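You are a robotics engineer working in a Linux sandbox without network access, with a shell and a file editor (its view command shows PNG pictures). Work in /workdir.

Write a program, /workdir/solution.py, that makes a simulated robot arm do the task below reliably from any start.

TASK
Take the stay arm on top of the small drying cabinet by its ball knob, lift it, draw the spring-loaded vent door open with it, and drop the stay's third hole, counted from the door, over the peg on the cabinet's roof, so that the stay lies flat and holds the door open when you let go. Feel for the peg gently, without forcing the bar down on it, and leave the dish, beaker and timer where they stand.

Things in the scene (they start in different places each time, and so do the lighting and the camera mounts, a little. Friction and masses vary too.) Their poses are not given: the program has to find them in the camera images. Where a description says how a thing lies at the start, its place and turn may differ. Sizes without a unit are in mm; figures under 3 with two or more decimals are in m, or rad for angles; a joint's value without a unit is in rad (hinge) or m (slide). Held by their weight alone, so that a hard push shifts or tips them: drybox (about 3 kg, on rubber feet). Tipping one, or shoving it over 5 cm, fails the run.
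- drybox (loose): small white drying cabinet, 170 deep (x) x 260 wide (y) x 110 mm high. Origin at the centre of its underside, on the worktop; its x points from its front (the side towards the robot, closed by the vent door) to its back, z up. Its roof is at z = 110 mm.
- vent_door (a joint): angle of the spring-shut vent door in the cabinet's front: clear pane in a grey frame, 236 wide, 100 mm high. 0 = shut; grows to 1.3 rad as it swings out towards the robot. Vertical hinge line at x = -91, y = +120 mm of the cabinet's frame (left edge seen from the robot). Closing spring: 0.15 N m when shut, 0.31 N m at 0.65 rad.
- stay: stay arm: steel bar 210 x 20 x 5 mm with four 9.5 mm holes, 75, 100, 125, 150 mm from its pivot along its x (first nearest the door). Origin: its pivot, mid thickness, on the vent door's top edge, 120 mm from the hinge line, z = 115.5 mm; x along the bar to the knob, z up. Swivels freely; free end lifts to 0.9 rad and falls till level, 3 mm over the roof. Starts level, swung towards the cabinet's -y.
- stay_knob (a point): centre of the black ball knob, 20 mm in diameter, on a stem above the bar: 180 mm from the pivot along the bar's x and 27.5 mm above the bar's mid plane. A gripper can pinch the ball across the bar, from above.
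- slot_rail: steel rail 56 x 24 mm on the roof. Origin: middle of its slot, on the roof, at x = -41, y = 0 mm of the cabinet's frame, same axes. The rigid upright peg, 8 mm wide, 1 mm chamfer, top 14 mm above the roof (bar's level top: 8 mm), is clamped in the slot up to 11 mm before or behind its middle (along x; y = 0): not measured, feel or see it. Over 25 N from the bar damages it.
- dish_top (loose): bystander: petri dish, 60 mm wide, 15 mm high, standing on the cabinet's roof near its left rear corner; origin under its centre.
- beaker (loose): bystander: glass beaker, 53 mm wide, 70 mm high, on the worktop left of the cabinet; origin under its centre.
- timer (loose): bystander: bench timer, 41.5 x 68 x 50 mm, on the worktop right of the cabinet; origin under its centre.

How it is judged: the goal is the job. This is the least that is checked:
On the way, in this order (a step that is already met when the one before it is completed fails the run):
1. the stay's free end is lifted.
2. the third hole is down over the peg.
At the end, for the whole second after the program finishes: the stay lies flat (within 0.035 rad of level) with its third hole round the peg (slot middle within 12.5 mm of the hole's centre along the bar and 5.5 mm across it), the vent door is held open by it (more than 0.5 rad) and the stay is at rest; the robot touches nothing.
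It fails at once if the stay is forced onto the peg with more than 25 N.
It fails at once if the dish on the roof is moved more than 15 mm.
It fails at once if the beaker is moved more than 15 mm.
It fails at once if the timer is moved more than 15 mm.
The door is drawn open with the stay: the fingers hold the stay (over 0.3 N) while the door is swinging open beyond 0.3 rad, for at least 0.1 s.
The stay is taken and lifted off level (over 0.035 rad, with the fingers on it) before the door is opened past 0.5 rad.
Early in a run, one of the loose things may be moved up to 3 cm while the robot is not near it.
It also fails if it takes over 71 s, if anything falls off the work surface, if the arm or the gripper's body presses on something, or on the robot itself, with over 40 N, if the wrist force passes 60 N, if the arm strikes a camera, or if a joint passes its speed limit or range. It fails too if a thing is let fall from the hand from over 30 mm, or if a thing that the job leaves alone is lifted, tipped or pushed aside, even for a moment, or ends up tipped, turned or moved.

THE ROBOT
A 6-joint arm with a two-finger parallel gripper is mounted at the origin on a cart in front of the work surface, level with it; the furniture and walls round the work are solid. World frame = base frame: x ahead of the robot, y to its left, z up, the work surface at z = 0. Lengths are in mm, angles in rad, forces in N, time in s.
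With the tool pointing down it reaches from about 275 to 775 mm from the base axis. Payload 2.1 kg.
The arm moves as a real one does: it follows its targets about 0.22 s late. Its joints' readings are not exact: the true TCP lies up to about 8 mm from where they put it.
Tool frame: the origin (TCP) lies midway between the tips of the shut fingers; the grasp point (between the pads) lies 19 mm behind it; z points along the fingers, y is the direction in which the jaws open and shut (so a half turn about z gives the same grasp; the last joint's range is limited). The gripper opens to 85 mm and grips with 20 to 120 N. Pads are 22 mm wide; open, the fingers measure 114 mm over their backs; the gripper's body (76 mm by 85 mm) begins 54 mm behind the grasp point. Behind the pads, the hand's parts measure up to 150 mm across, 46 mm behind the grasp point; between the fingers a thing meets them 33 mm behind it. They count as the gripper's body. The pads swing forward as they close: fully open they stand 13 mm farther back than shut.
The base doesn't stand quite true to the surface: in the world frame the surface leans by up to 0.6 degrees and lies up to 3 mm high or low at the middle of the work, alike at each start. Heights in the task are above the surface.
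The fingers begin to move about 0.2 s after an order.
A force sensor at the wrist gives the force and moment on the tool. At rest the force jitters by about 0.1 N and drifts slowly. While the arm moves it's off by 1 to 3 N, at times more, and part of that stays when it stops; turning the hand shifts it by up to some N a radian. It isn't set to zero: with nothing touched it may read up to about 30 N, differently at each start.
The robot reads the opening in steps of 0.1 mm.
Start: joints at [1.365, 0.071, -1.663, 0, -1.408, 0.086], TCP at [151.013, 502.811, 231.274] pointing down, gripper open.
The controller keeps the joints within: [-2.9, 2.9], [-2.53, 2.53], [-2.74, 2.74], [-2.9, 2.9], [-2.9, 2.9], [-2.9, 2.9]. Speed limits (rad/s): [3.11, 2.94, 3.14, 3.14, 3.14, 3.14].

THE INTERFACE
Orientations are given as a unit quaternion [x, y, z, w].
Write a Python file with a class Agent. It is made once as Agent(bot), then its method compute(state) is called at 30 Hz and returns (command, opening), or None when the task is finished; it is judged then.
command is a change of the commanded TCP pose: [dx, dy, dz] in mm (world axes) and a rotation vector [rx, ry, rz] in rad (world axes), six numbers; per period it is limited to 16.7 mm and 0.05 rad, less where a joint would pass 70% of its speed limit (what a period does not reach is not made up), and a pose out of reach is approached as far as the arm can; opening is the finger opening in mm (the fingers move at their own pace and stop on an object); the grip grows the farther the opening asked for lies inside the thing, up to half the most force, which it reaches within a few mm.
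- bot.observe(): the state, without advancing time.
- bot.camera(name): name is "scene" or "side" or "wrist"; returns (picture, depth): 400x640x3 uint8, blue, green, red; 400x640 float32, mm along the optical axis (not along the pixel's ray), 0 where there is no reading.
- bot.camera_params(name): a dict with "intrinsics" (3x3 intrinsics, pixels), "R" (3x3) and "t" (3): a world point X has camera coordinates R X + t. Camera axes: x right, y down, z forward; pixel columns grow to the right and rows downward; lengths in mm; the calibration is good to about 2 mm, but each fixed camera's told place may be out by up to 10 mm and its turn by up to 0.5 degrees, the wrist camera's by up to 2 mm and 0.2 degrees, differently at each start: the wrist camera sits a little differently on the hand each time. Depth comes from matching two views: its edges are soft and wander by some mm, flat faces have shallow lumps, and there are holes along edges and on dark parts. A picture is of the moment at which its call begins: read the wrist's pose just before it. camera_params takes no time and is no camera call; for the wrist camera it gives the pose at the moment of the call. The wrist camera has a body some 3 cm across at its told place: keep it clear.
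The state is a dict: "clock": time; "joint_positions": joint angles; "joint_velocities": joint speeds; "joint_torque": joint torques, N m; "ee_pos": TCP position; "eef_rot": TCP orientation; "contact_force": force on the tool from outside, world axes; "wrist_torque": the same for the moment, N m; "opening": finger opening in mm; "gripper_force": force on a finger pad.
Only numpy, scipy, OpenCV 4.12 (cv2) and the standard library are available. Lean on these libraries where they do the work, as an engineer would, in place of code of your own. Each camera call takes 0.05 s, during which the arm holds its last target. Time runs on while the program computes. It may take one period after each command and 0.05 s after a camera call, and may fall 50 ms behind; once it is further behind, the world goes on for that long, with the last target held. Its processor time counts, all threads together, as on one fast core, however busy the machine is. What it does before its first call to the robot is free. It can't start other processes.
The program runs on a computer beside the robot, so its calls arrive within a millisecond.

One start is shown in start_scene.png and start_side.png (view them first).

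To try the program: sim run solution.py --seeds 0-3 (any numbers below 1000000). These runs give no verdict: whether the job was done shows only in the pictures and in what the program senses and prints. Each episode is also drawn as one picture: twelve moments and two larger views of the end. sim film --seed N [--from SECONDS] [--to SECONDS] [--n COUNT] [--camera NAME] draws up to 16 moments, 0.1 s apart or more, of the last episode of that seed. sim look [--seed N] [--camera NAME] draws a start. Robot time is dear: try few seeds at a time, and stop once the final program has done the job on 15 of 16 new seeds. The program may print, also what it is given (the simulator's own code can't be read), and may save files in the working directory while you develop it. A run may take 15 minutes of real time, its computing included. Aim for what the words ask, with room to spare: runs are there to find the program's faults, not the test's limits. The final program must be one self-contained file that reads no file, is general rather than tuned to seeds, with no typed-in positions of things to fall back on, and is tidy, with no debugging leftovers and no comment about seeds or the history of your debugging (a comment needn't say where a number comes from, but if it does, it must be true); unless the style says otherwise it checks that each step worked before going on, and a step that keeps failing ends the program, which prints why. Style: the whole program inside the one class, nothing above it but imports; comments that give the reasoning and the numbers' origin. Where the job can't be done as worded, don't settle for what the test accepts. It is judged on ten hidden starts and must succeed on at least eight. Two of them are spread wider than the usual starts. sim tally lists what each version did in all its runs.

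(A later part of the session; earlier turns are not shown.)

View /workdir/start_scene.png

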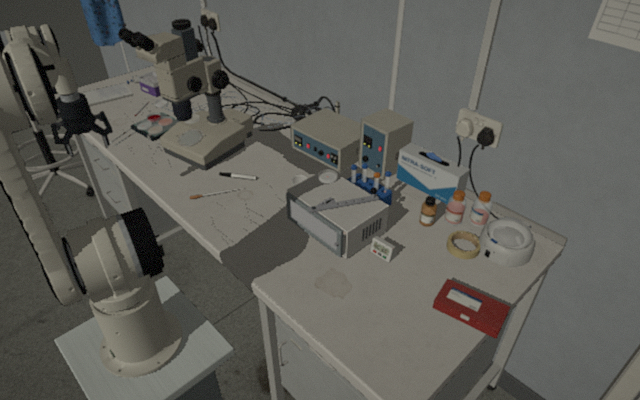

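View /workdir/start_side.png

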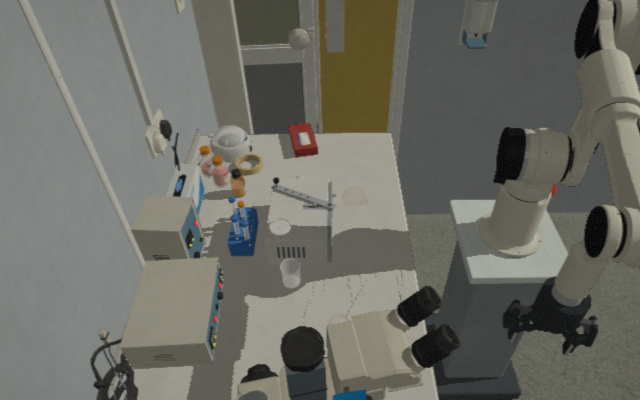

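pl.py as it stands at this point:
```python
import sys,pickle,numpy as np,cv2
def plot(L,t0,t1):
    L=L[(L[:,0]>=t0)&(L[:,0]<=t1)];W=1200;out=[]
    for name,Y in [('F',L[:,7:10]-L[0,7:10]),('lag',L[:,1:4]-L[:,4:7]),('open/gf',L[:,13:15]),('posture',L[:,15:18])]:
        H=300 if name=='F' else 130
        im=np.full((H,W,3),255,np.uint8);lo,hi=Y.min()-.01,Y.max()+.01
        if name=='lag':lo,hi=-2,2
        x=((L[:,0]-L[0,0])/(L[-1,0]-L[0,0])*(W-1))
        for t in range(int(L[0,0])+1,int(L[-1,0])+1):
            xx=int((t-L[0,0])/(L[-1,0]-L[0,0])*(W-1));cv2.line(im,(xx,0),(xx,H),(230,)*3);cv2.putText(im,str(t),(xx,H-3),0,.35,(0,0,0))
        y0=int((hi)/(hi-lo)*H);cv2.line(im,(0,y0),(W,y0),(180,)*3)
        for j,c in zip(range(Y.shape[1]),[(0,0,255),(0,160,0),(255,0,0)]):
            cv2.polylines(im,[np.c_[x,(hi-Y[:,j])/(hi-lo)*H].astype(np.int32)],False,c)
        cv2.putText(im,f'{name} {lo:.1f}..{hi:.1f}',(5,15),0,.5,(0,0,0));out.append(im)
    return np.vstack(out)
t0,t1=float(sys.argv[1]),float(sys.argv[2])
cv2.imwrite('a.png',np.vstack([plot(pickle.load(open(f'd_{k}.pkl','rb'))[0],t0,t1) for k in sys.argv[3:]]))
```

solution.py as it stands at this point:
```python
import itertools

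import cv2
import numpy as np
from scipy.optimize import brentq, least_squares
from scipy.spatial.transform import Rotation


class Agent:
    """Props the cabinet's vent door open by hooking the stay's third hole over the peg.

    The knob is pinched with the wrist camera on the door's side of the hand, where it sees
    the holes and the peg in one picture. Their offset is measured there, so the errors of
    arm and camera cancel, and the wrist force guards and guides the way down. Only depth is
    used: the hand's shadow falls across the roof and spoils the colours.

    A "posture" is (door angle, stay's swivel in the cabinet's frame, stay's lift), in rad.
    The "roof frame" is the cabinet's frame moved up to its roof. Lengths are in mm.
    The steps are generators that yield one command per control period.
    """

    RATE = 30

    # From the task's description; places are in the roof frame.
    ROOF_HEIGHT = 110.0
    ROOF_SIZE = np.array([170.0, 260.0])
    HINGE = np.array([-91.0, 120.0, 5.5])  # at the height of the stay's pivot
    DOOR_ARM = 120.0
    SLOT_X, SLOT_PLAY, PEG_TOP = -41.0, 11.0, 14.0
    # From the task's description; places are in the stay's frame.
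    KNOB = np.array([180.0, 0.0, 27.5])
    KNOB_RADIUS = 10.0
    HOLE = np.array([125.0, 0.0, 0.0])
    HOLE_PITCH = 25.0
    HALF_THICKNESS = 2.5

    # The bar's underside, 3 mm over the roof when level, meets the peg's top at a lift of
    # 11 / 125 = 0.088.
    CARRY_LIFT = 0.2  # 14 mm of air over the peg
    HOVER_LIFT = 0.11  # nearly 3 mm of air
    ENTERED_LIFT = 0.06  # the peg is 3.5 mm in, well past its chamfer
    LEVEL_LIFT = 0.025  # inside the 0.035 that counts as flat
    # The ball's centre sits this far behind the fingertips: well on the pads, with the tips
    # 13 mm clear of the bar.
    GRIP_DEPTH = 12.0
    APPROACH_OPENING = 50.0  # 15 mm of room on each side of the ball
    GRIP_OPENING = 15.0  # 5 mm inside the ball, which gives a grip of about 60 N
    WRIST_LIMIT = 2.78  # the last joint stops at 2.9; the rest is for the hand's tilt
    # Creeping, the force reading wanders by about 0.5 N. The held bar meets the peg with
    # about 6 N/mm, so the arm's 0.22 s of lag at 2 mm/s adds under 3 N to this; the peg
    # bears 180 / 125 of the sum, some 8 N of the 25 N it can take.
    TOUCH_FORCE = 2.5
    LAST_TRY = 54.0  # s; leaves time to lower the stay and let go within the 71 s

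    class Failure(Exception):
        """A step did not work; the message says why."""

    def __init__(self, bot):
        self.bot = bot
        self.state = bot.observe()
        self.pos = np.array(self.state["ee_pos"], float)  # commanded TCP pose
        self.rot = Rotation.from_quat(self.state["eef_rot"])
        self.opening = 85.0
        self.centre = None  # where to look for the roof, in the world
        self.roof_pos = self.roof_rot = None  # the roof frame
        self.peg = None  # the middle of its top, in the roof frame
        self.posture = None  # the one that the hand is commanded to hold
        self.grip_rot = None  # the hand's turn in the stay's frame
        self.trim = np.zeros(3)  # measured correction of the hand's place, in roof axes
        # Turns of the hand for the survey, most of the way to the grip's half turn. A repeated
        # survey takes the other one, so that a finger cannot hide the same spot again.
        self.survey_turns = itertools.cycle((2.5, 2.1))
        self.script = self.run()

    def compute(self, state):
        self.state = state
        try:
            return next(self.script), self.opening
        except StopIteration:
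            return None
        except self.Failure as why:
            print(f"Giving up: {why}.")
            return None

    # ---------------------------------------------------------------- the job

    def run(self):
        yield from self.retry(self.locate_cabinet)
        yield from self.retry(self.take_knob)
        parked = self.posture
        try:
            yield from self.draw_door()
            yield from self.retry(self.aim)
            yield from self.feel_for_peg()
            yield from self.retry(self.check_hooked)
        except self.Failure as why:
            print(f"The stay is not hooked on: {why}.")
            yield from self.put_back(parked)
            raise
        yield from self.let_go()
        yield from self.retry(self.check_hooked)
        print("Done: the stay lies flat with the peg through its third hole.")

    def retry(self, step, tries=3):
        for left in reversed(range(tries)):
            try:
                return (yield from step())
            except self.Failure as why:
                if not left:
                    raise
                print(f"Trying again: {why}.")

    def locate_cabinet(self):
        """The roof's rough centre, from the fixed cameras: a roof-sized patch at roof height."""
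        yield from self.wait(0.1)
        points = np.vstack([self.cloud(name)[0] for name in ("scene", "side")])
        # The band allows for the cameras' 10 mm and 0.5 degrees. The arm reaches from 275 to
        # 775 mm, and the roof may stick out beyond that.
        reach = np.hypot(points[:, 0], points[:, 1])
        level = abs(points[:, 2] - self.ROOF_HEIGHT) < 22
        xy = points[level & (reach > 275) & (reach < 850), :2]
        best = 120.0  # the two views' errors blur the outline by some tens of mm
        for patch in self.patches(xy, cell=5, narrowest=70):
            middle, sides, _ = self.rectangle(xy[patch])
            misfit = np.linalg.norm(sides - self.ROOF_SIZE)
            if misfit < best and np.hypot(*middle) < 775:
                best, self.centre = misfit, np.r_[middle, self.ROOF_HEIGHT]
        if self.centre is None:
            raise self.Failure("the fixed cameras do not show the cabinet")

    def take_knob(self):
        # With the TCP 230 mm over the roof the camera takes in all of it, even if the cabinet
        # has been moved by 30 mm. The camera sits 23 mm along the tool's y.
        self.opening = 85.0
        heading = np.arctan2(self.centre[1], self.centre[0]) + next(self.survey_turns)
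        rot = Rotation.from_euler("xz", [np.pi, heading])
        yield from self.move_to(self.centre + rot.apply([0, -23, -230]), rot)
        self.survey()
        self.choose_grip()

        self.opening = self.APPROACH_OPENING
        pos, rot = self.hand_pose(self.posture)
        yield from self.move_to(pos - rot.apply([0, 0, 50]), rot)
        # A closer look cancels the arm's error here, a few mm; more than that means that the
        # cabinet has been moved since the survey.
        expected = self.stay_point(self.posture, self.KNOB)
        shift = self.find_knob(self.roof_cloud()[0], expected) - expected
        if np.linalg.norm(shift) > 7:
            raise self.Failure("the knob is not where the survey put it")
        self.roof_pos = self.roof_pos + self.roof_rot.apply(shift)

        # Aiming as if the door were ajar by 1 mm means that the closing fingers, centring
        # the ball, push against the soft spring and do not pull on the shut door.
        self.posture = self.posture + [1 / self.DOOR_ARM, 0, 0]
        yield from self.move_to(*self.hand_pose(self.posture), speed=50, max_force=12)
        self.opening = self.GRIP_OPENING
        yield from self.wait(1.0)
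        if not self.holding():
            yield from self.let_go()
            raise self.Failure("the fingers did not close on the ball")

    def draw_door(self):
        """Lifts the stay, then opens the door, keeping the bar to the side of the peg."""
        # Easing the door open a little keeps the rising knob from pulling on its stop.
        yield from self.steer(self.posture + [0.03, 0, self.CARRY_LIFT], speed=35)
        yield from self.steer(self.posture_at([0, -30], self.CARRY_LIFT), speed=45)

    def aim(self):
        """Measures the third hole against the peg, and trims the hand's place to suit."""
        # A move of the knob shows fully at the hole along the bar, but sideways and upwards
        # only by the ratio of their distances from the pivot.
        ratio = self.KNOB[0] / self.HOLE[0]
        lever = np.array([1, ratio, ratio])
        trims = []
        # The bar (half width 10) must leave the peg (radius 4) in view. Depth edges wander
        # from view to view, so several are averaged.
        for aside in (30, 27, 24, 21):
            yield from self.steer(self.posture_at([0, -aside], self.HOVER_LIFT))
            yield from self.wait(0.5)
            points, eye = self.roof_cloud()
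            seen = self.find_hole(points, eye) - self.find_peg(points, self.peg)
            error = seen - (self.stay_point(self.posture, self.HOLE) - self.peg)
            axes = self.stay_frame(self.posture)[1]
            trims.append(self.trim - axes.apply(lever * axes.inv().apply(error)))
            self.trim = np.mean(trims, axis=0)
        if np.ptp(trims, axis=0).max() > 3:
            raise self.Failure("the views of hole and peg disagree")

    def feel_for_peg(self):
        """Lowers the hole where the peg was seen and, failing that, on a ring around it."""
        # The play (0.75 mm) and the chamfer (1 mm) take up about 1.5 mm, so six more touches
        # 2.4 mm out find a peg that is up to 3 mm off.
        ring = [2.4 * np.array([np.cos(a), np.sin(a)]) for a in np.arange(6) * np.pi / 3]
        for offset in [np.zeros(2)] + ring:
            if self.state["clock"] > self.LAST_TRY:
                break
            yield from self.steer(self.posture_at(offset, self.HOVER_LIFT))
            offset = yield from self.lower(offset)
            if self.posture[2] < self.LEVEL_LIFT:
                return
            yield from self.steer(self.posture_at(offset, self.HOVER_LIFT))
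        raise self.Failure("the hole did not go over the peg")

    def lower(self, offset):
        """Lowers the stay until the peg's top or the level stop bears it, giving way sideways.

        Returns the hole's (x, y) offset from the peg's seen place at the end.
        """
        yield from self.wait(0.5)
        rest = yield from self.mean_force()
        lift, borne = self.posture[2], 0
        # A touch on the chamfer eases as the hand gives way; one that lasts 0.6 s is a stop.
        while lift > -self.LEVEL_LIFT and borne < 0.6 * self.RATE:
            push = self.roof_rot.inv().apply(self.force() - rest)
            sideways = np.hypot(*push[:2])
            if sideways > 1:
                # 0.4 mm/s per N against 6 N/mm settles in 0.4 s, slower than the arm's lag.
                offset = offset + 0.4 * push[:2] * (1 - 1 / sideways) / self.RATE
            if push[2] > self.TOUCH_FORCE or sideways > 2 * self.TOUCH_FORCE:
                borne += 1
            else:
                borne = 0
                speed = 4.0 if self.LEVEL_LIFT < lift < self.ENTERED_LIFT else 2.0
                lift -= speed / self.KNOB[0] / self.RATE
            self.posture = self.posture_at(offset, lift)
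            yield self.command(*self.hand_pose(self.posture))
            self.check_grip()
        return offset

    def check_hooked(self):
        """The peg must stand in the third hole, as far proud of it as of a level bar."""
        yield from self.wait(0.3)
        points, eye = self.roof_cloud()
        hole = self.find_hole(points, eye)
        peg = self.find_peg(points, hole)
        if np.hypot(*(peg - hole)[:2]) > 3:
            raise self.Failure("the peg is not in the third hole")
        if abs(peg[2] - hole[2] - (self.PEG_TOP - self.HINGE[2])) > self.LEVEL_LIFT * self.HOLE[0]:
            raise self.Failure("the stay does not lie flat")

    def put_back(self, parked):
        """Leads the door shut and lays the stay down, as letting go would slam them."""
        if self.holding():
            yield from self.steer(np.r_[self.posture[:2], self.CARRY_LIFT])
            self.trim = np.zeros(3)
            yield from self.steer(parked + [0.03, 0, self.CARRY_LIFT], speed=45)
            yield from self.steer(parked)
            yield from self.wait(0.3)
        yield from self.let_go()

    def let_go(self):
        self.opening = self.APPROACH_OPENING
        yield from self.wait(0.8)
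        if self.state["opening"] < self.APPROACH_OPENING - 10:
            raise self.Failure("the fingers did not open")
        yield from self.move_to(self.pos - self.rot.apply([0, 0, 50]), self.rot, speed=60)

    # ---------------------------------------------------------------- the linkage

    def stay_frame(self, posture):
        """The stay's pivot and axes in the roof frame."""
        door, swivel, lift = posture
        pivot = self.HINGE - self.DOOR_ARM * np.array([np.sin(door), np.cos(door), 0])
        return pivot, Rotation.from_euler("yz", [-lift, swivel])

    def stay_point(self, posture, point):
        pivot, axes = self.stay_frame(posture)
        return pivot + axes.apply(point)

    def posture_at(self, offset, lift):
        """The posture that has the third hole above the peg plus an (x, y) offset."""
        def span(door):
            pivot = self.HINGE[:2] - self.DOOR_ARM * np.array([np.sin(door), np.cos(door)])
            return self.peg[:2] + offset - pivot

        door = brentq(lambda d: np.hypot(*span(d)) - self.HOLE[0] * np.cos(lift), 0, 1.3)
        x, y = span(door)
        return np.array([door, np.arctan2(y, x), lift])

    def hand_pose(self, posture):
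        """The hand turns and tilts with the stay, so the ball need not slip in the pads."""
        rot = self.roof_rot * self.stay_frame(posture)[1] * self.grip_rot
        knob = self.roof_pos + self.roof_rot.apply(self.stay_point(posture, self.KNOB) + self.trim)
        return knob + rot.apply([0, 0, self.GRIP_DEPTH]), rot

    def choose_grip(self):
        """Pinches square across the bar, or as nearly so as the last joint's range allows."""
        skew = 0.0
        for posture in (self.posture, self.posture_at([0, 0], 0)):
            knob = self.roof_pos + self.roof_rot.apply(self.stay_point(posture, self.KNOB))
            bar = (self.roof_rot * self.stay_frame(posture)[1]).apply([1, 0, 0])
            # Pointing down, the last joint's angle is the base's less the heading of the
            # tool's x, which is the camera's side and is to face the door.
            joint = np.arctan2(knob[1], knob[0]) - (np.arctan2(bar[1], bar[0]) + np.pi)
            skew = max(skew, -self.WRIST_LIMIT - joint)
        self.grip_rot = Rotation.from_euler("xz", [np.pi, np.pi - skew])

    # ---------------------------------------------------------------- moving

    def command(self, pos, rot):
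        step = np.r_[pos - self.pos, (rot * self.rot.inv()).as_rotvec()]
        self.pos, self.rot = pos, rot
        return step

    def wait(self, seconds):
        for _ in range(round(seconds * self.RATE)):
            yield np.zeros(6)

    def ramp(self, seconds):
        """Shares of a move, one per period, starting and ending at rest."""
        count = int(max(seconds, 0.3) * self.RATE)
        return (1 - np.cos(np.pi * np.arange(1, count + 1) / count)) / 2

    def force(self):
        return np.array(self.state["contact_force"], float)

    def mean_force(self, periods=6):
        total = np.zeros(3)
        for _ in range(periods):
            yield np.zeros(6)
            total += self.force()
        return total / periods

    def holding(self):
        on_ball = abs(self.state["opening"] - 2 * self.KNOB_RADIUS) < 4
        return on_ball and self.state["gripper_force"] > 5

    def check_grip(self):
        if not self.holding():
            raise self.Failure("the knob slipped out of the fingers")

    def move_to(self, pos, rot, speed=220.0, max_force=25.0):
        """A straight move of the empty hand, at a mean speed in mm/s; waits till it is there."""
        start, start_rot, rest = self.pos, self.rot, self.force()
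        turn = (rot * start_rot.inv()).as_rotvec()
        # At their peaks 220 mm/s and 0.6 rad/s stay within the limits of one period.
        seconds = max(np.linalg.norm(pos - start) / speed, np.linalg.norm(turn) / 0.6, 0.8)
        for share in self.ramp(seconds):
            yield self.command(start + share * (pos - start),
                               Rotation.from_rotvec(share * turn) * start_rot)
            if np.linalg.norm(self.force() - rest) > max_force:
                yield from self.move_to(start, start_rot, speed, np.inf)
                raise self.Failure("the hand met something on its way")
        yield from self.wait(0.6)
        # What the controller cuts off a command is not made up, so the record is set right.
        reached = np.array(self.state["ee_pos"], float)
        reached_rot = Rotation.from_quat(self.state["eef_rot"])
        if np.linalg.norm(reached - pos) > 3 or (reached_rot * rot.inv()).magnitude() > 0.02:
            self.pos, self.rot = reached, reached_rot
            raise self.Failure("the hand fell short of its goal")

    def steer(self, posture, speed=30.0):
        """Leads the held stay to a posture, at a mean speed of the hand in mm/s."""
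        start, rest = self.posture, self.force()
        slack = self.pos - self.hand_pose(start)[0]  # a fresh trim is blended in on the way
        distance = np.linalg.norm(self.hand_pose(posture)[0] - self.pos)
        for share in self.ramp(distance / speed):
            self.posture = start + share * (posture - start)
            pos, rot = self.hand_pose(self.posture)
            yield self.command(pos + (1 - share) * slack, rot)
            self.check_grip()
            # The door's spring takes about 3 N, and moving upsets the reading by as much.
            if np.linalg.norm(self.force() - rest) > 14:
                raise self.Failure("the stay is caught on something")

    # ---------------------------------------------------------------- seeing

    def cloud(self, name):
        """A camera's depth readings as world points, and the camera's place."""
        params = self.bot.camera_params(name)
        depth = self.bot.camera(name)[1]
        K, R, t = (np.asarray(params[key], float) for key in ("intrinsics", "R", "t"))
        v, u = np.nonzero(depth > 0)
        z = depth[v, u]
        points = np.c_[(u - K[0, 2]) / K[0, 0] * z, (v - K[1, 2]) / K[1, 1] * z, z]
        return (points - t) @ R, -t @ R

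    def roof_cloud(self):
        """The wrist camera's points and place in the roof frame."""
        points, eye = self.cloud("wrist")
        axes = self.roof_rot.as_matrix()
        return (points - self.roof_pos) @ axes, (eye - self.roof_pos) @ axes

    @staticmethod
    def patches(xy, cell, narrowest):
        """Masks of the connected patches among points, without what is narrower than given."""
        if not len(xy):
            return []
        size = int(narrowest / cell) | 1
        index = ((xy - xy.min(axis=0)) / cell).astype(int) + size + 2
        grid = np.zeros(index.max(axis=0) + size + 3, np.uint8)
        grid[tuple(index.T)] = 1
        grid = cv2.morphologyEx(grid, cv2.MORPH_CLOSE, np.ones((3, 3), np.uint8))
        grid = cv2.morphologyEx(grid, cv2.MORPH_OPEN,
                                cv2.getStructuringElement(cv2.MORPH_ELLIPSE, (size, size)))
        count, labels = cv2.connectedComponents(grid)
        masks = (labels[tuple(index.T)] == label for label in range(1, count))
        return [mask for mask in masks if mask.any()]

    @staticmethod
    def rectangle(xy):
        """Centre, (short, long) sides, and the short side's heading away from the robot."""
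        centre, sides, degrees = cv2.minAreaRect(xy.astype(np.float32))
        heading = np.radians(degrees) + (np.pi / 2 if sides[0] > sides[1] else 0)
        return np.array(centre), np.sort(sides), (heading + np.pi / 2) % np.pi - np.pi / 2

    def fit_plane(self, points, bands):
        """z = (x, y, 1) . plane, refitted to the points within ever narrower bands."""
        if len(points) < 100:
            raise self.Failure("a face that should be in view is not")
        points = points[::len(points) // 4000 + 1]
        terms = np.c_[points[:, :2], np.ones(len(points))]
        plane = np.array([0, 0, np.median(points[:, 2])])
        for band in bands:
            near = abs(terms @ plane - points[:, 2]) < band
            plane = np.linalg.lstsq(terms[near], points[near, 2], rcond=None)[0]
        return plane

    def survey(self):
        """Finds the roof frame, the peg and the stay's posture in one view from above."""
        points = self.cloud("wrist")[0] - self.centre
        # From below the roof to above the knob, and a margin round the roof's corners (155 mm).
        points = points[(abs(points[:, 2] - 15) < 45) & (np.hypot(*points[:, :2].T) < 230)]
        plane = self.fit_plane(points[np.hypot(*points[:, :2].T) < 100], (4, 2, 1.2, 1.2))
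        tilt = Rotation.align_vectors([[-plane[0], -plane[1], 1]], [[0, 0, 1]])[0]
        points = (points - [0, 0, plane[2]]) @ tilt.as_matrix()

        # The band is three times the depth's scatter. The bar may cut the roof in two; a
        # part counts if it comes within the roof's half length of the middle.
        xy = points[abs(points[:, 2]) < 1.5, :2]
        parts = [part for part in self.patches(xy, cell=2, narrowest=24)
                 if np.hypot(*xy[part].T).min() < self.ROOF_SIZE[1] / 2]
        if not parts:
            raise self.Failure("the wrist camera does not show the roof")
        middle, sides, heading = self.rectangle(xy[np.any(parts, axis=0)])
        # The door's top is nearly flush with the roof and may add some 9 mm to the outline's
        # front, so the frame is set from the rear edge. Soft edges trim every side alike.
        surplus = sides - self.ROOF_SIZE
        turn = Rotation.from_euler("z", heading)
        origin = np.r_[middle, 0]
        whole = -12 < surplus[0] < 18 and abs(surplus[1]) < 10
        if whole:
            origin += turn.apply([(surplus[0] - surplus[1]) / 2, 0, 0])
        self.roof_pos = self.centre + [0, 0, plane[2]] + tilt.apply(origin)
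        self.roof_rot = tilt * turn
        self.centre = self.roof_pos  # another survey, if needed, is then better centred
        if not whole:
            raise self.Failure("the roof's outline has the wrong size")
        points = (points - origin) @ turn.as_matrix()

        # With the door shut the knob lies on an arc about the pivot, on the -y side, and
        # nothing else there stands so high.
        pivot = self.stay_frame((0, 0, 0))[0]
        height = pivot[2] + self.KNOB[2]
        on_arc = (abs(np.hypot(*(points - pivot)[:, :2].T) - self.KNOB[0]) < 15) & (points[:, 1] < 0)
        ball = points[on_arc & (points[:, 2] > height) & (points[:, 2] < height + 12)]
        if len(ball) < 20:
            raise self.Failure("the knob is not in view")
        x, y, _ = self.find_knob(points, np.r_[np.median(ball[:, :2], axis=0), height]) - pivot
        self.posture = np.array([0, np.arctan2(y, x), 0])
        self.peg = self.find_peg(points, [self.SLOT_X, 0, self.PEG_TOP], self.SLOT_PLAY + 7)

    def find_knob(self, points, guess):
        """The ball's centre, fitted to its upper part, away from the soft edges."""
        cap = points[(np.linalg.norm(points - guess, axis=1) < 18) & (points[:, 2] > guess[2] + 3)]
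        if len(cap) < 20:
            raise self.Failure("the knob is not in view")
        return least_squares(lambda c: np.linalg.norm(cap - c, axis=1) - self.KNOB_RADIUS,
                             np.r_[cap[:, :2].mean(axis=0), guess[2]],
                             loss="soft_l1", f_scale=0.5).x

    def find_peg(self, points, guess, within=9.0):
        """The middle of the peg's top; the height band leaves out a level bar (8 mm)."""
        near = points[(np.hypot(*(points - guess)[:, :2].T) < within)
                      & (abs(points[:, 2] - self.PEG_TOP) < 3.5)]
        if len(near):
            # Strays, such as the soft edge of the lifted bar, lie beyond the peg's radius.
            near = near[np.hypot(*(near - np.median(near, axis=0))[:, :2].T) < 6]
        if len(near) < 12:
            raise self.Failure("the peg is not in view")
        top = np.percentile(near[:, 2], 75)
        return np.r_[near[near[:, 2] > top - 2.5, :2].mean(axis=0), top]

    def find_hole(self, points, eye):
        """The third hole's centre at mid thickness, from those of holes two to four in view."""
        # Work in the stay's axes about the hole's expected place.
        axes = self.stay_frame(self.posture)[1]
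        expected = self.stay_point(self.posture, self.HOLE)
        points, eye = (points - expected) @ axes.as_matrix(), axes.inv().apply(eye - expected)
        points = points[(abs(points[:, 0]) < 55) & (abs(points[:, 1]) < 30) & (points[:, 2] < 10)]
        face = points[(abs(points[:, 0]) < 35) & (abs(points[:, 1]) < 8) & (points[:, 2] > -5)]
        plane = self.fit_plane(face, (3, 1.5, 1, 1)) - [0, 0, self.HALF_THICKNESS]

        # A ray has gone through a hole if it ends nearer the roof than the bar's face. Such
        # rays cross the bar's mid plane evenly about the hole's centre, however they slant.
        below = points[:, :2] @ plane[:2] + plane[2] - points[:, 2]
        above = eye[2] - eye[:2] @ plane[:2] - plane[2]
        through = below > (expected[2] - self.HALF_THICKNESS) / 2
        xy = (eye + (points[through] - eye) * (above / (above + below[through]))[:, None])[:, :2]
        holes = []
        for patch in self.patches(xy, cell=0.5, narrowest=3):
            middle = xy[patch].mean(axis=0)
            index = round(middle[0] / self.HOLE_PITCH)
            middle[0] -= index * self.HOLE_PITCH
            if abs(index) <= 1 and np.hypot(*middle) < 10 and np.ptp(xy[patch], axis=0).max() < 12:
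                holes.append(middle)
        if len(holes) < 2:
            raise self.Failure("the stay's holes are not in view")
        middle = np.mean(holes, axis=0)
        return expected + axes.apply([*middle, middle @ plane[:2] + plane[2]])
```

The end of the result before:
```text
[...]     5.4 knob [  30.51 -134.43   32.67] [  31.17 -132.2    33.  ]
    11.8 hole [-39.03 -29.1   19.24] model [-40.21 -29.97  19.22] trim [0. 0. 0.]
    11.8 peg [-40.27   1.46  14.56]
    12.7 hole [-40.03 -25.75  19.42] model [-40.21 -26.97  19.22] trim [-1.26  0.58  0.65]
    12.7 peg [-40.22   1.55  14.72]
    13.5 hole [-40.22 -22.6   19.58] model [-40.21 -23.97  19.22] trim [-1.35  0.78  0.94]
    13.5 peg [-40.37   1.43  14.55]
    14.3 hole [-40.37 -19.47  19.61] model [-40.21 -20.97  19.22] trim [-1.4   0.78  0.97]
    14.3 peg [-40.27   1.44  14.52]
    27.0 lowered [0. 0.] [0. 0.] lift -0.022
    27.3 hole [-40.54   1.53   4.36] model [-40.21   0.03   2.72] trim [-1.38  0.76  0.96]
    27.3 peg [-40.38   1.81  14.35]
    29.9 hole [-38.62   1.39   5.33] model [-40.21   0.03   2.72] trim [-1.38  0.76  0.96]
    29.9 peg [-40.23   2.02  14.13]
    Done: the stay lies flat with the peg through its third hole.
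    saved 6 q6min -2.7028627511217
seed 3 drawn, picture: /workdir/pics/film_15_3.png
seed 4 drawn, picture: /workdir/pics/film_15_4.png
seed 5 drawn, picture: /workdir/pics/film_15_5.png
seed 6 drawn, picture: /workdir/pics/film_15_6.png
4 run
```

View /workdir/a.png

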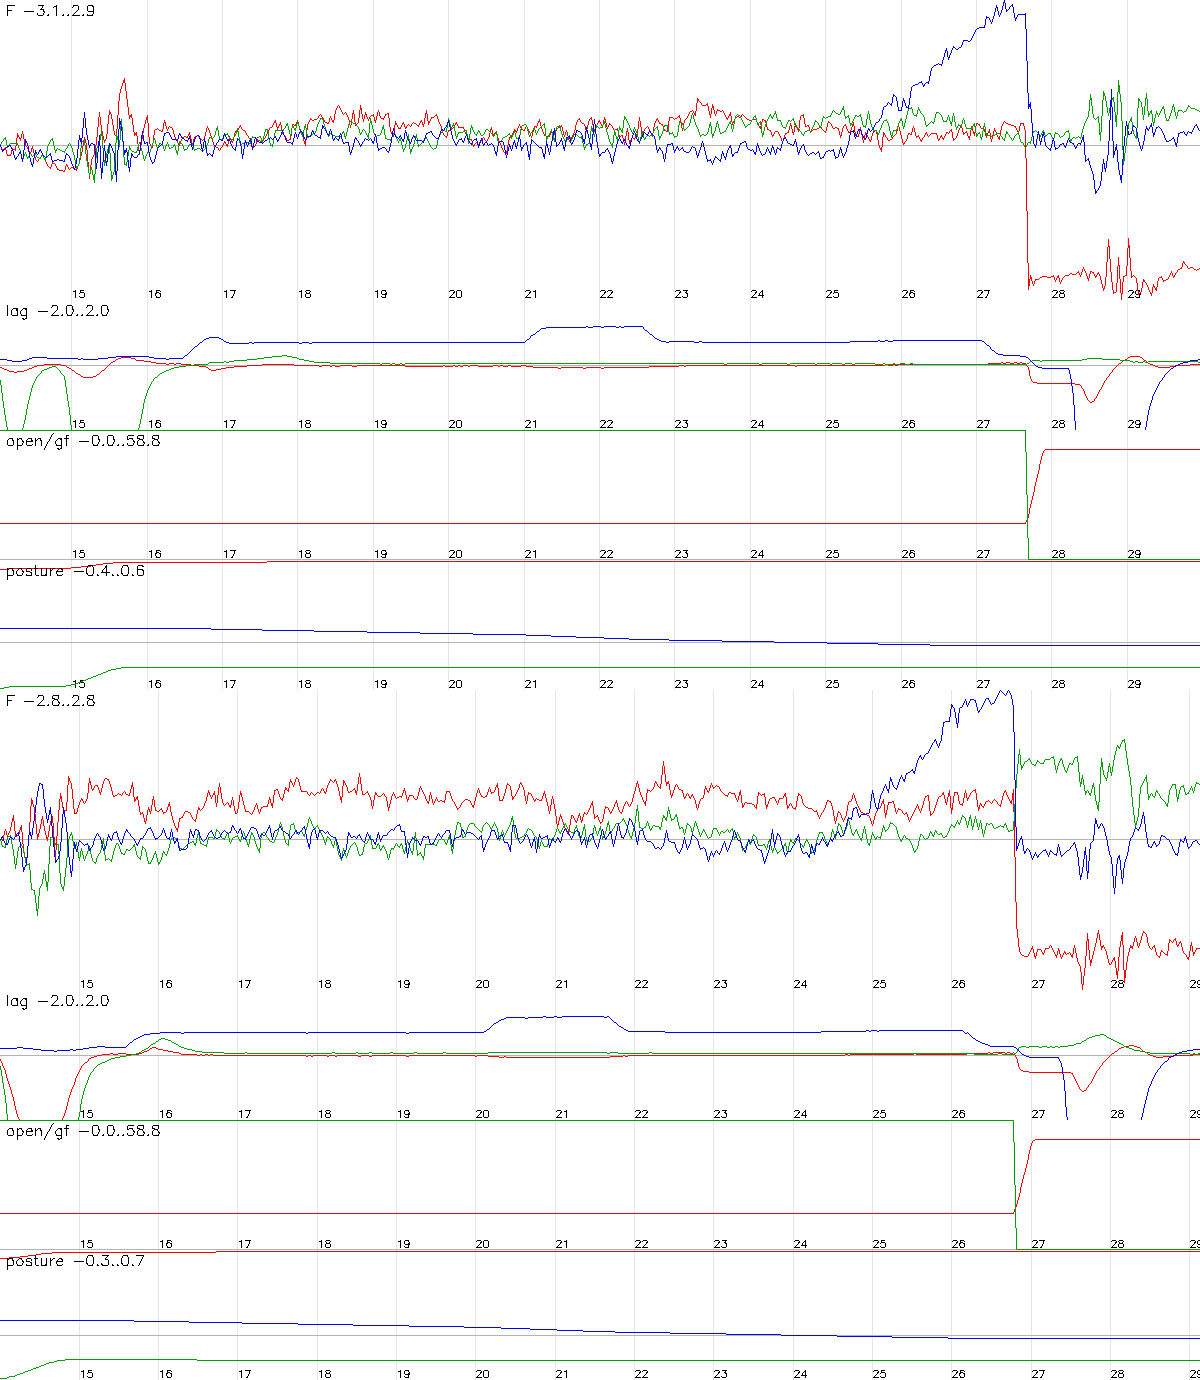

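```bash
cd /workdir; python3 - <<'E'
s=open('solution.py').read()
s=s.replace("""    LEVEL_LIFT = 0.025  # inside the 0.035 that counts as flat
""","""    LEVEL_LIFT = 0.025  # inside the 0.035 that counts as flat
    LAST_LIFT = -0.01  # the knob 2 mm past level, so that the stay is set down, not dropped
""")
s=s.replace("while lift > -self.LEVEL_LIFT and","while lift > self.LAST_LIFT and")
s=s.replace("""Lowers the stay until the peg's top or the level stop bears it, giving way sideways.""","""Lowers the stay until it is level or the peg's top bears it, giving way sideways.""")
s=s.replace("""        if np.hypot(*(peg - hole)[:2]) > 3:""","""        if np.hypot(*(peg - hole)[:2]) > 4:  # the peg's radius""")
open('solution.py','w').write(s)
E
cat > inj.py <<'E'
_B=Agent
class Agent(_B):
    first=True
    def survey(s):
        super().survey()
        if s.first and MOVED: s.roof_pos=s.roof_pos+[18,-20,0]; s.centre=s.roof_pos
        s.first=False
    def feel_for_peg(s):
        s.trim=s.trim+ERR
        yield from super().feel_for_peg()
E
(cat solution.py dbg_tail.py inj.py; echo "MOVED=True;ERR=[1.5,3.6,0]") > dbg.py; sim run dbg.py --seeds 7 | grep -v -e ' hole \[' -e ' peg \['
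(cat solution.py dbg_tail.py inj.py; echo "MOVED=False;ERR=[0,-10,0]") > dbg.py; sim run dbg.py --seeds 8 | grep -v -e ' hole \[' -e ' peg \['; python3 pl.py 14 99 7 8
```

View /workdir/a.png

```text
seed 7: ran (55.8 s)
  peaks (forces smoothed over 0.04 s; joint_speed as a share of its limit): {'wrist_N': 5.69, 'joint_speed': 0.48}
  printed:
    3.5 knob [ 70.77 -79.96  32.05] [ 67.27 -78.16  33.  ]
    roof [582.41  60.44 112.85] [ 0.01 -0.02 -0.17] posture [ 0.   -0.46  0.  ] skew 0.0
    Trying again: the knob is not in view.
    6.6 knob [ 70.76 -80.32  32.13] [ 69.1  -80.35  33.  ]
    roof [564.74  80.12 112.82] [ 0.   -0.02 -0.17] posture [ 0.   -0.46  0.  ] skew 0.0
    8.0 knob [ 69.7  -82.04  32.06] [ 70.22 -80.06  33.  ]
    21.9 lowered [0. 0.] [-0.  0.] lift 0.077
    26.4 lowered [2.4 0. ] [ 2.37 -0.  ] lift 0.081
    31.0 lowered [1.2  2.08] [1.01 2.12] lift 0.080
    35.9 lowered [-1.2   2.08] [-1.31  2.07] lift 0.077
    41.0 lowered [-2.4  0. ] [-2.4  0. ] lift 0.075
    51.6 lowered [-1.2  -2.08] [-1.2  -2.08] lift -0.010
    Done: the stay lies flat with the peg through its third hole.
    saved 7 q6min -2.577763276207124
seed 7 drawn, picture: /workdir/pics/film_16_7.png
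1 run
seed 8: ran (51.87 s)
  peaks (forces smoothed over 0.04 s; joint_speed as a share of its limit): {'wrist_N': 7.07, 'joint_speed': 0.47}
  printed:
    3.6 knob [ 70.85 -80.46  31.77] [ 68.6  -78.38  33.  ]
    roof [568.31  87.51 111.92] [ 0.   -0.02  0.18] posture [ 0.   -0.46  0.  ] skew 0.17448726742236786
    5.0 knob [ 70.63 -80.97  32.42] [ 70.18 -80.13  33.  ]
    18.1 lowered [0. 0.] [-0.18  0.13] lift 0.083
    22.3 lowered [2.4 0. ] [2.3  0.01] lift 0.084
    26.7 lowered [1.2  2.08] [0.98 2.2 ] lift 0.083
    31.1 lowered [-1.2   2.08] [-1.44  2.11] lift 0.081
    35.7 lowered [-2.4  0. ] [-2.48 -0.04] lift 0.081
    40.0 lowered [-1.2  -2.08] [-1.27 -2.08] lift 0.083
    44.2 lowered [ 1.2  -2.08] [ 1.15 -2.08] lift 0.084
    The stay is not hooked on: the hole did not go over the peg.
    Giving up: the hole did not go over the peg.
    saved 8 q6min -2.7187693610638575
seed 8 drawn, picture: /workdir/pics/film_17_8.png
1 run
```

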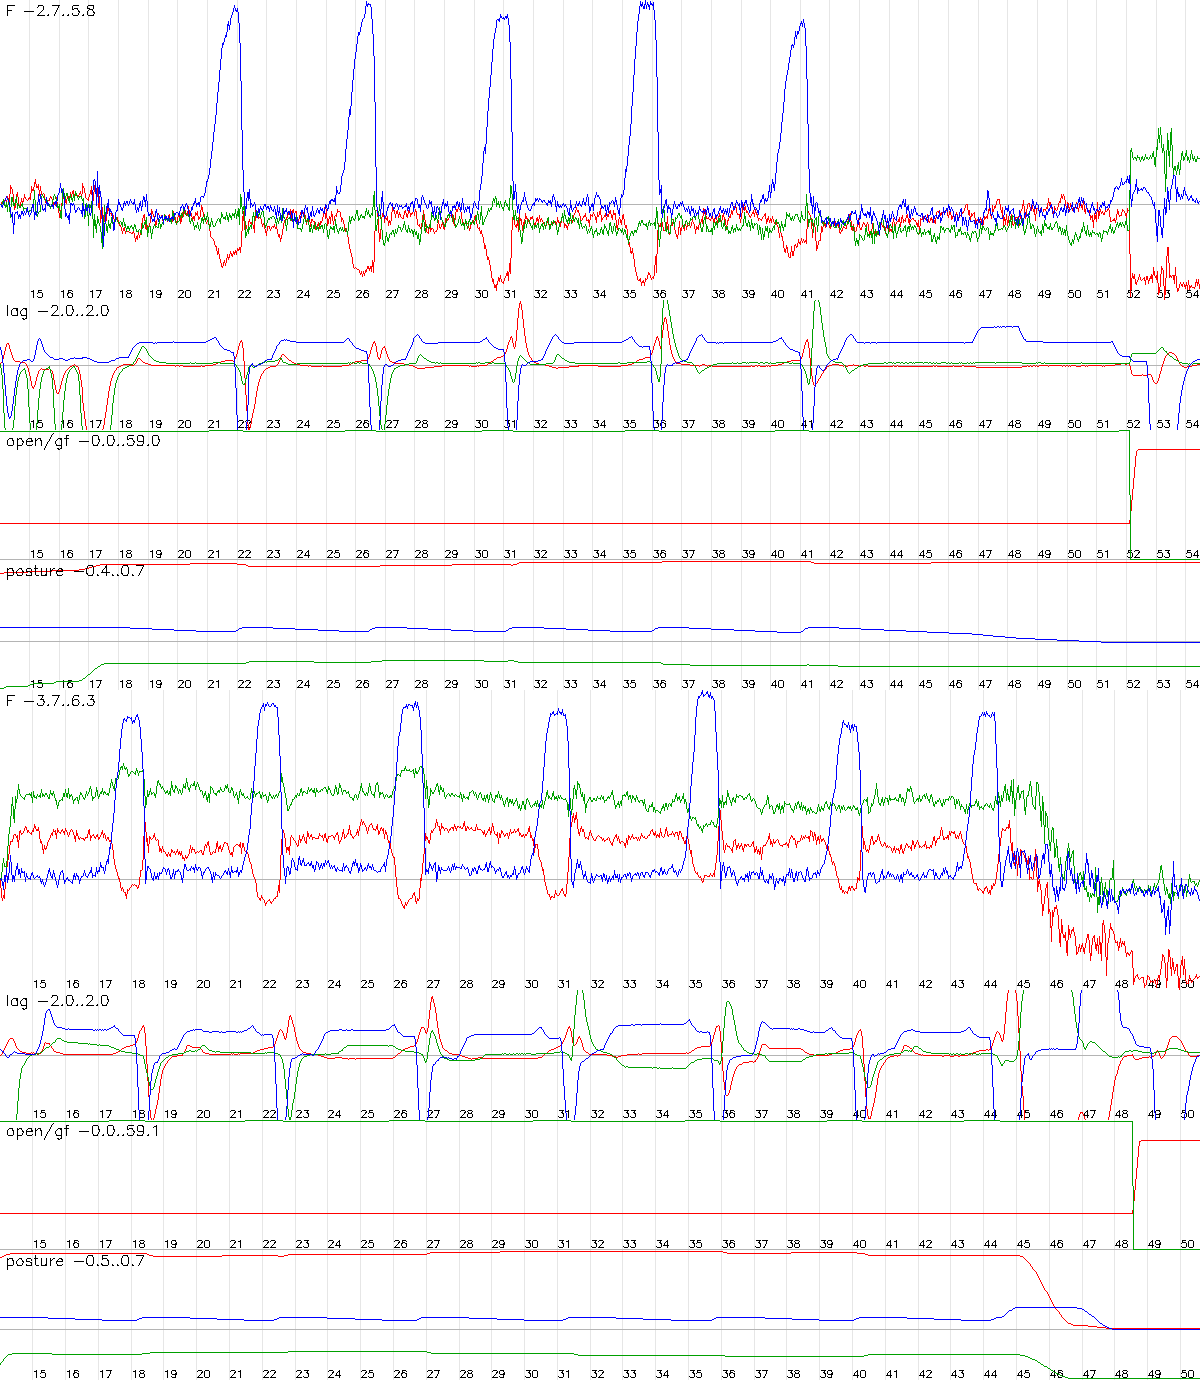

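```bash
cd /workdir; python3 - <<'E'
s=open('solution.py').read()
s=s.replace("adds under 3 N to this","adds about 3 N to this").replace("some 8 N of the 25 N","some 9 N of the 25 N")
open('solution.py','w').write(s)
E
sim run solution.py --seeds 1000-1007
```

```text
seed 1000: ran (28.67 s)
  peaks (forces smoothed over 0.04 s; joint_speed as a share of its limit): {'wrist_N': 3.26, 'joint_speed': 0.5}
  printed:
    Done: the stay lies flat with the peg through its third hole.
seed 1001: ran (30.07 s)
  peaks (forces smoothed over 0.04 s; joint_speed as a share of its limit): {'wrist_N': 3.07, 'joint_speed': 0.4}
  printed:
    Done: the stay lies flat with the peg through its third hole.
seed 1002: ran (29.1 s)
  peaks (forces smoothed over 0.04 s; joint_speed as a share of its limit): {'wrist_N': 3.35, 'joint_speed': 0.44}
  printed:
    Done: the stay lies flat with the peg through its third hole.
seed 1003: ran (29.3 s)
  peaks (forces smoothed over 0.04 s; joint_speed as a share of its limit): {'wrist_N': 2.96, 'joint_speed': 0.43}
  printed:
    Done: the stay lies flat with the peg through its third hole.
seed 1004: ran (29.13 s)
  peaks (forces smoothed over 0.04 s; joint_speed as a share of its limit): {'wrist_N': 2.83, 'joint_speed': 0.42}
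  printed:
    Done: the stay lies flat with the peg through its third hole.
seed 1005: ran (28.93 s)
  peaks (forces smoothed over 0.04 s; joint_speed as a share of its limit): {'wrist_N': 2.95, 'joint_speed': 0.43}
  printed:
    Done: the stay lies flat with the peg through its third hole.
seed 1006: ran (29.23 s)
  peaks (forces smoothed over 0.04 s; joint_speed as a share of its limit): {'wrist_N': 3.19, 'joint_speed': 0.45}
  printed:
    Done: the stay lies flat with the peg through its third hole.
seed 1007: ran (29.43 s)
  peaks (forces smoothed over 0.04 s; joint_speed as a share of its limit): {'wrist_N': 2.73, 'joint_speed': 0.44}
  printed:
    Done: the stay lies flat with the peg through its third hole.
seed 1000 drawn, picture: /workdir/pics/film_25_1000.png
seed 1001 drawn, picture: /workdir/pics/film_25_1001.png
seed 1002 drawn, picture: /workdir/pics/film_25_1002.png
seed 1003 drawn, picture: /workdir/pics/film_25_1003.png
seed 1004 drawn, picture: /workdir/pics/film_25_1004.png
seed 1005 drawn, picture: /workdir/pics/film_25_1005.png
seed 1006 drawn, picture: /workdir/pics/film_25_1006.png
seed 1007 drawn, picture: /workdir/pics/film_25_1007.png
8 run
```

```bash
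cd /workdir; sim run solution.py --seeds 1008-1015 | grep -v drawn; python3 - <<'E'
import cv2,glob,numpy as np
T=[]
for s in range(1000,1016):
    im=cv2.imread(glob.glob(f'pics/film_*_{s}.png')[0])[675:]
    a=cv2.resize(im[:,:600],(400,300),interpolation=cv2.INTER_AREA);b=cv2.resize(im[130:380,760:1040],(336,300))
    t=cv2.convertScaleAbs(np.hstack([a,b]),alpha=1.25);cv2.putText(t,str(s),(5,40),0,.7,(0,0,255),2);T.append(t)
for n,k in (('a',0),('b',8)):cv2.imwrite(n+'.png',np.vstack([np.hstack(T[k+i:k+i+2]) for i in range(0,8,2)]))
E
sim tally
```

View /workdir/a.png

View /workdir/b.png

```text
seed 1008: ran (29.4 s)
  peaks (forces smoothed over 0.04 s; joint_speed as a share of its limit): {'wrist_N': 3.06, 'joint_speed': 0.42}
  printed:
    Done: the stay lies flat with the peg through its third hole.
seed 1009: ran (28.93 s)
  peaks (forces smoothed over 0.04 s; joint_speed as a share of its limit): {'wrist_N': 2.68, 'joint_speed': 0.46}
  printed:
    Done: the stay lies flat with the peg through its third hole.
seed 1010: ran (29.07 s)
  peaks (forces smoothed over 0.04 s; joint_speed as a share of its limit): {'wrist_N': 3.24, 'joint_speed': 0.45}
  printed:
    Done: the stay lies flat with the peg through its third hole.
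seed 1011: ran (29.3 s)
  peaks (forces smoothed over 0.04 s; joint_speed as a share of its limit): {'wrist_N': 2.95, 'joint_speed': 0.43}
  printed:
    Done: the stay lies flat with the peg through its third hole.
seed 1012: ran (29.2 s)
  peaks (forces smoothed over 0.04 s; joint_speed as a share of its limit): {'wrist_N': 2.92, 'joint_speed': 0.49}
  printed:
    Done: the stay lies flat with the peg through its third hole.
seed 1013: ran (29.9 s)
  peaks (forces smoothed over 0.04 s; joint_speed as a share of its limit): {'wrist_N': 2.65, 'joint_speed': 0.42}
  printed:
    Done: the stay lies flat with the peg through its third hole.
seed 1014: ran (29.77 s)
  peaks (forces smoothed over 0.04 s; joint_speed as a share of its limit): {'wrist_N': 2.9, 'joint_speed': 0.43}
  printed:
    Done: the stay lies flat with the peg through its third hole.
seed 1015: ran (29.63 s)
  peaks (forces smoothed over 0.04 s; joint_speed as a share of its limit): {'wrist_N': 3.51, 'joint_speed': 0.49}
  printed:
    Done: the stay lies flat with the peg through its third hole.
8 run
version 1, probe.py: 4 runs, on seeds 0-3; peak wrist force 0 N, highest fall 0 mm, largest shift of a thing to be left alone 0 mm
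version 2, probe.py: 4 runs, on seeds 0-3; peak wrist force 0 N, highest fall 0 mm, largest shift of a thing to be left alone 0 mm
version 3, dbg.py: 2 runs, on seeds 0-1; peak wrist force 4 N, highest fall 0 mm, largest shift of a thing to be left alone 0 mm
version 4, dbg.py: 1 runs, on seeds 2; peak wrist force 7 N, highest fall 0 mm, largest shift of a thing to be left alone 0 mm
version 5, dbg.py: 4 runs, on seeds 3-6; peak wrist force 4 N, highest fall 0 mm, largest shift of a thing to be left alone 0 mm
version 6, dbg.py: 1 runs, on seeds 7; peak wrist force 6 N, highest fall 0 mm, largest shift of a thing to be left alone 0 mm
version 7, dbg.py: 1 runs, on seeds 8; peak wrist force 7 N, highest fall 0 mm, largest shift of a thing to be left alone 0 mm
version 8, solution.py as it stands: 16 runs, on seeds 1000-1015; peak wrist force 4 N, highest fall 0 mm, largest shift of a thing to be left alone 0 mm
```

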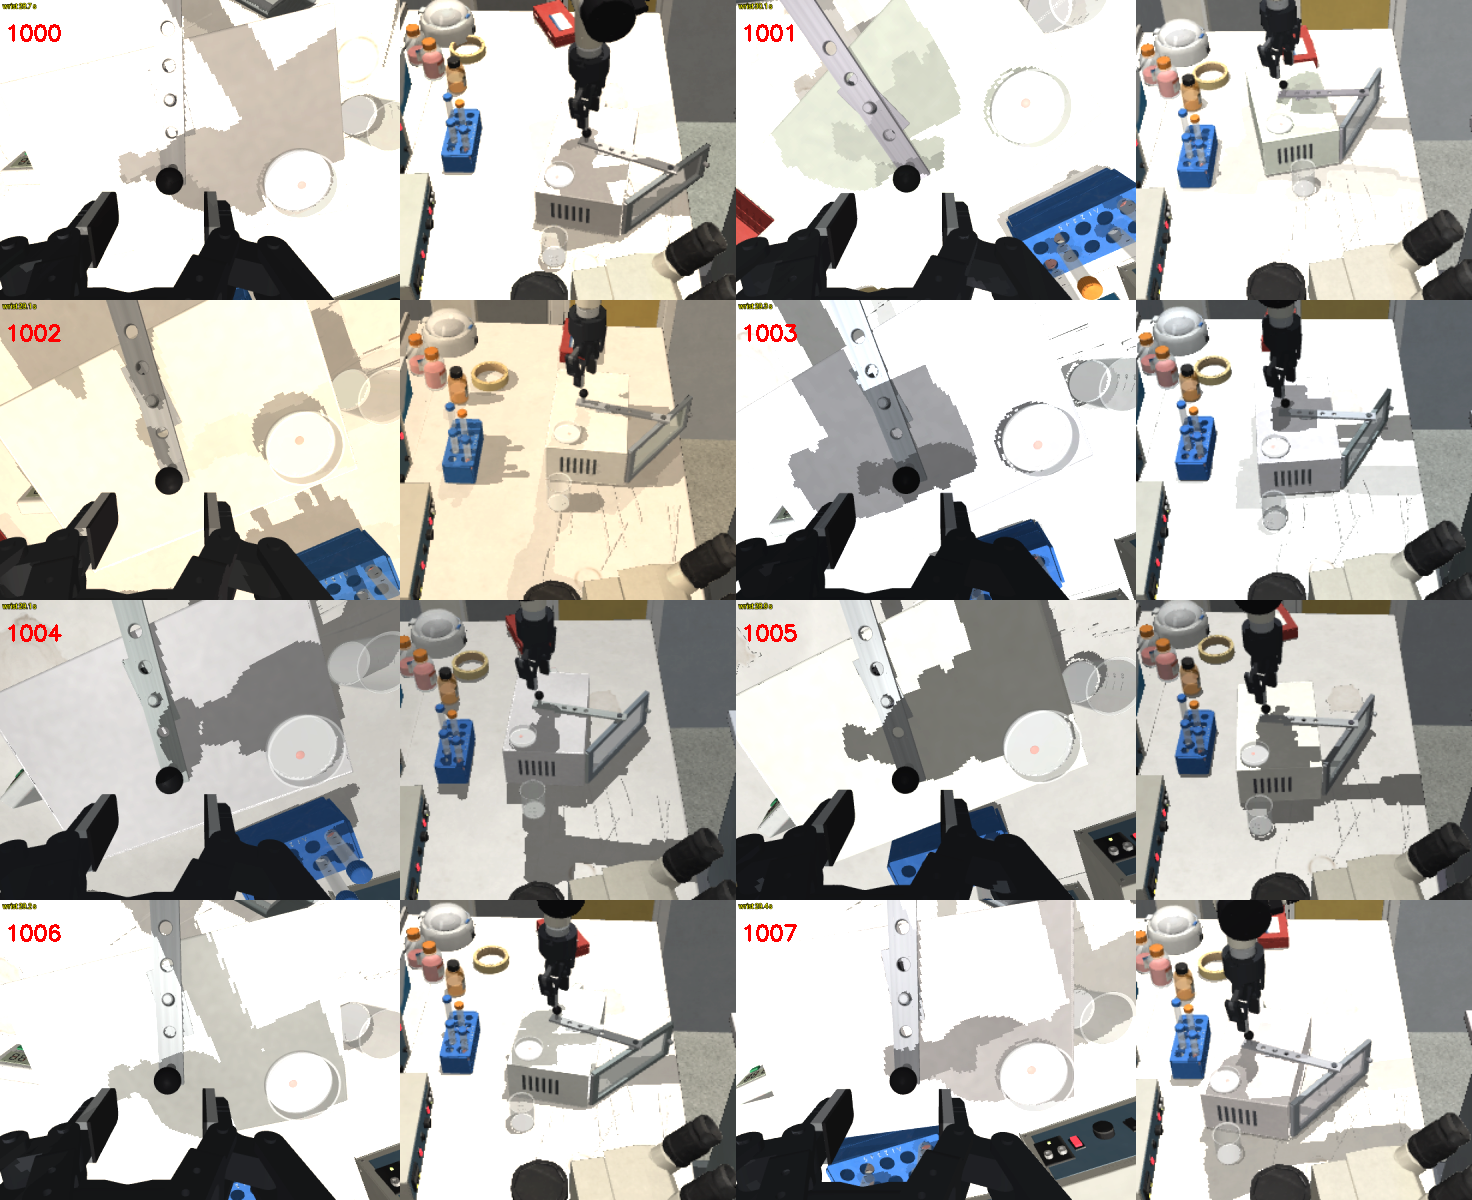

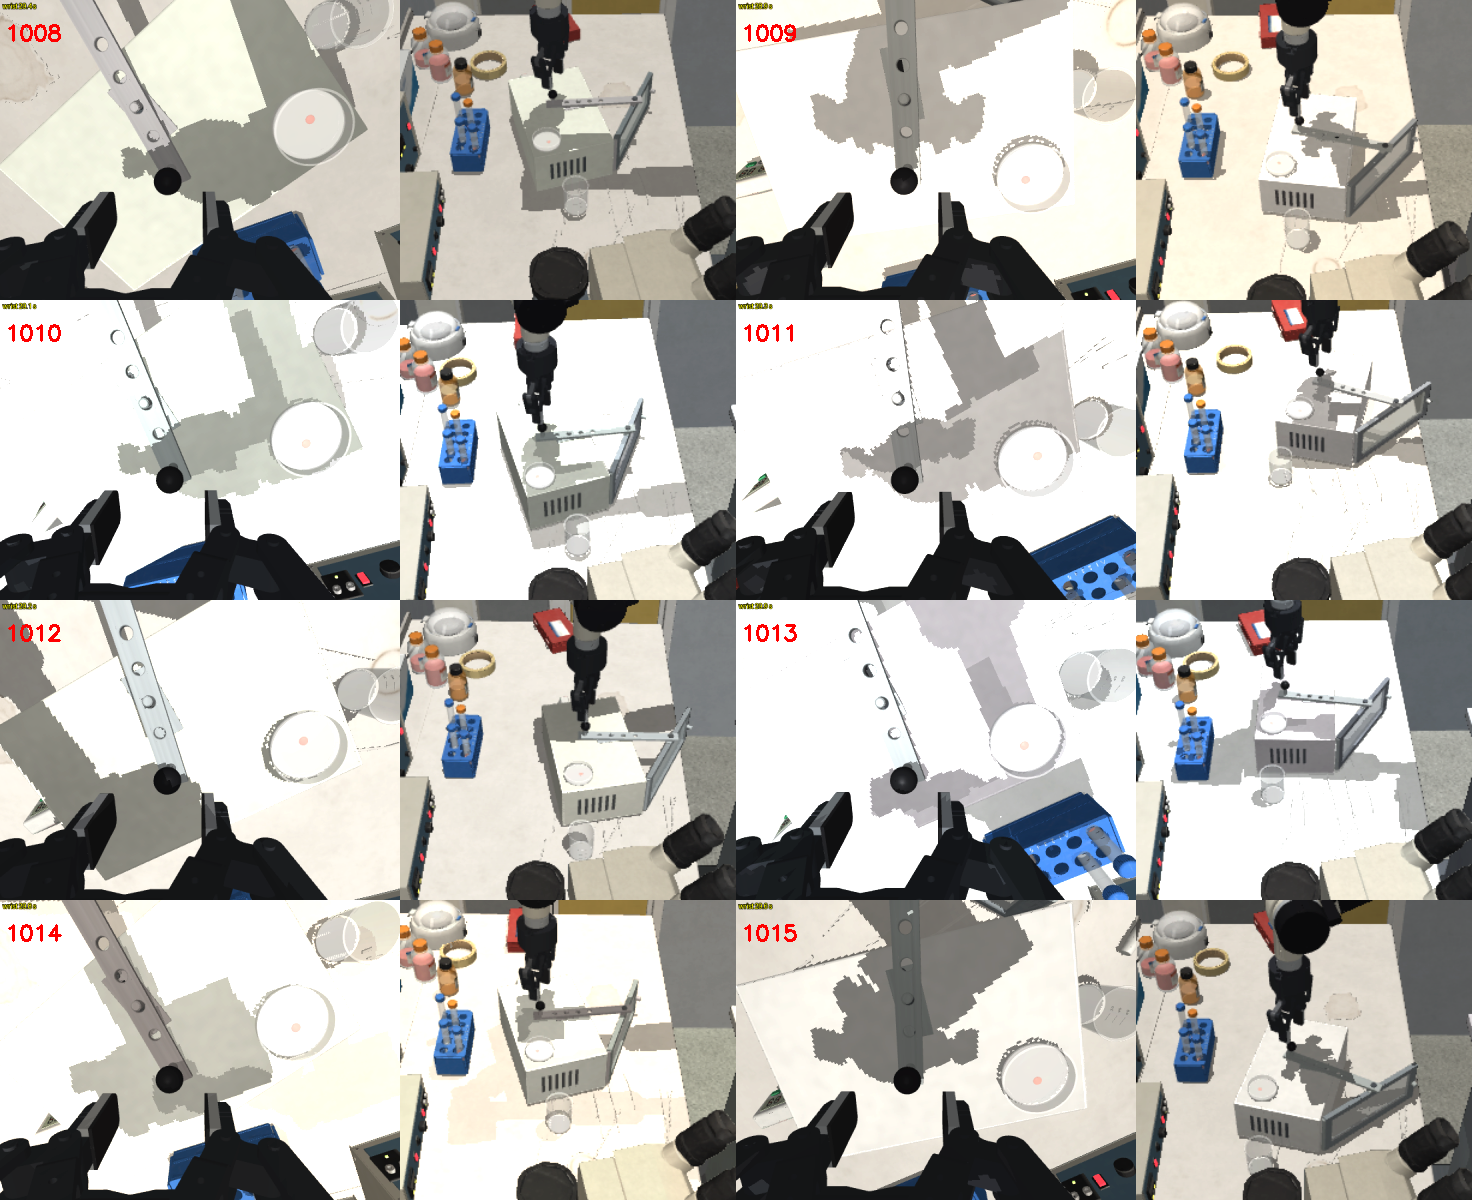

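```bash
cd /workdir; rm -rf p0_*.pkl p1_*.pkl d_*.pkl probe.py dbg.py dbg_tail.py inj.py off.py pl.py sh.py v.py v1.py v2.py a.png b.png __pycache__; ls; sim tally | tail -1
```

```text
pics
solution.py
start_scene.png
start_side.png
version 8, solution.py as it stands: 16 runs, on seeds 1000-1015; peak wrist force 4 N, highest fall 0 mm, largest shift of a thing to be left alone 0 mm
```

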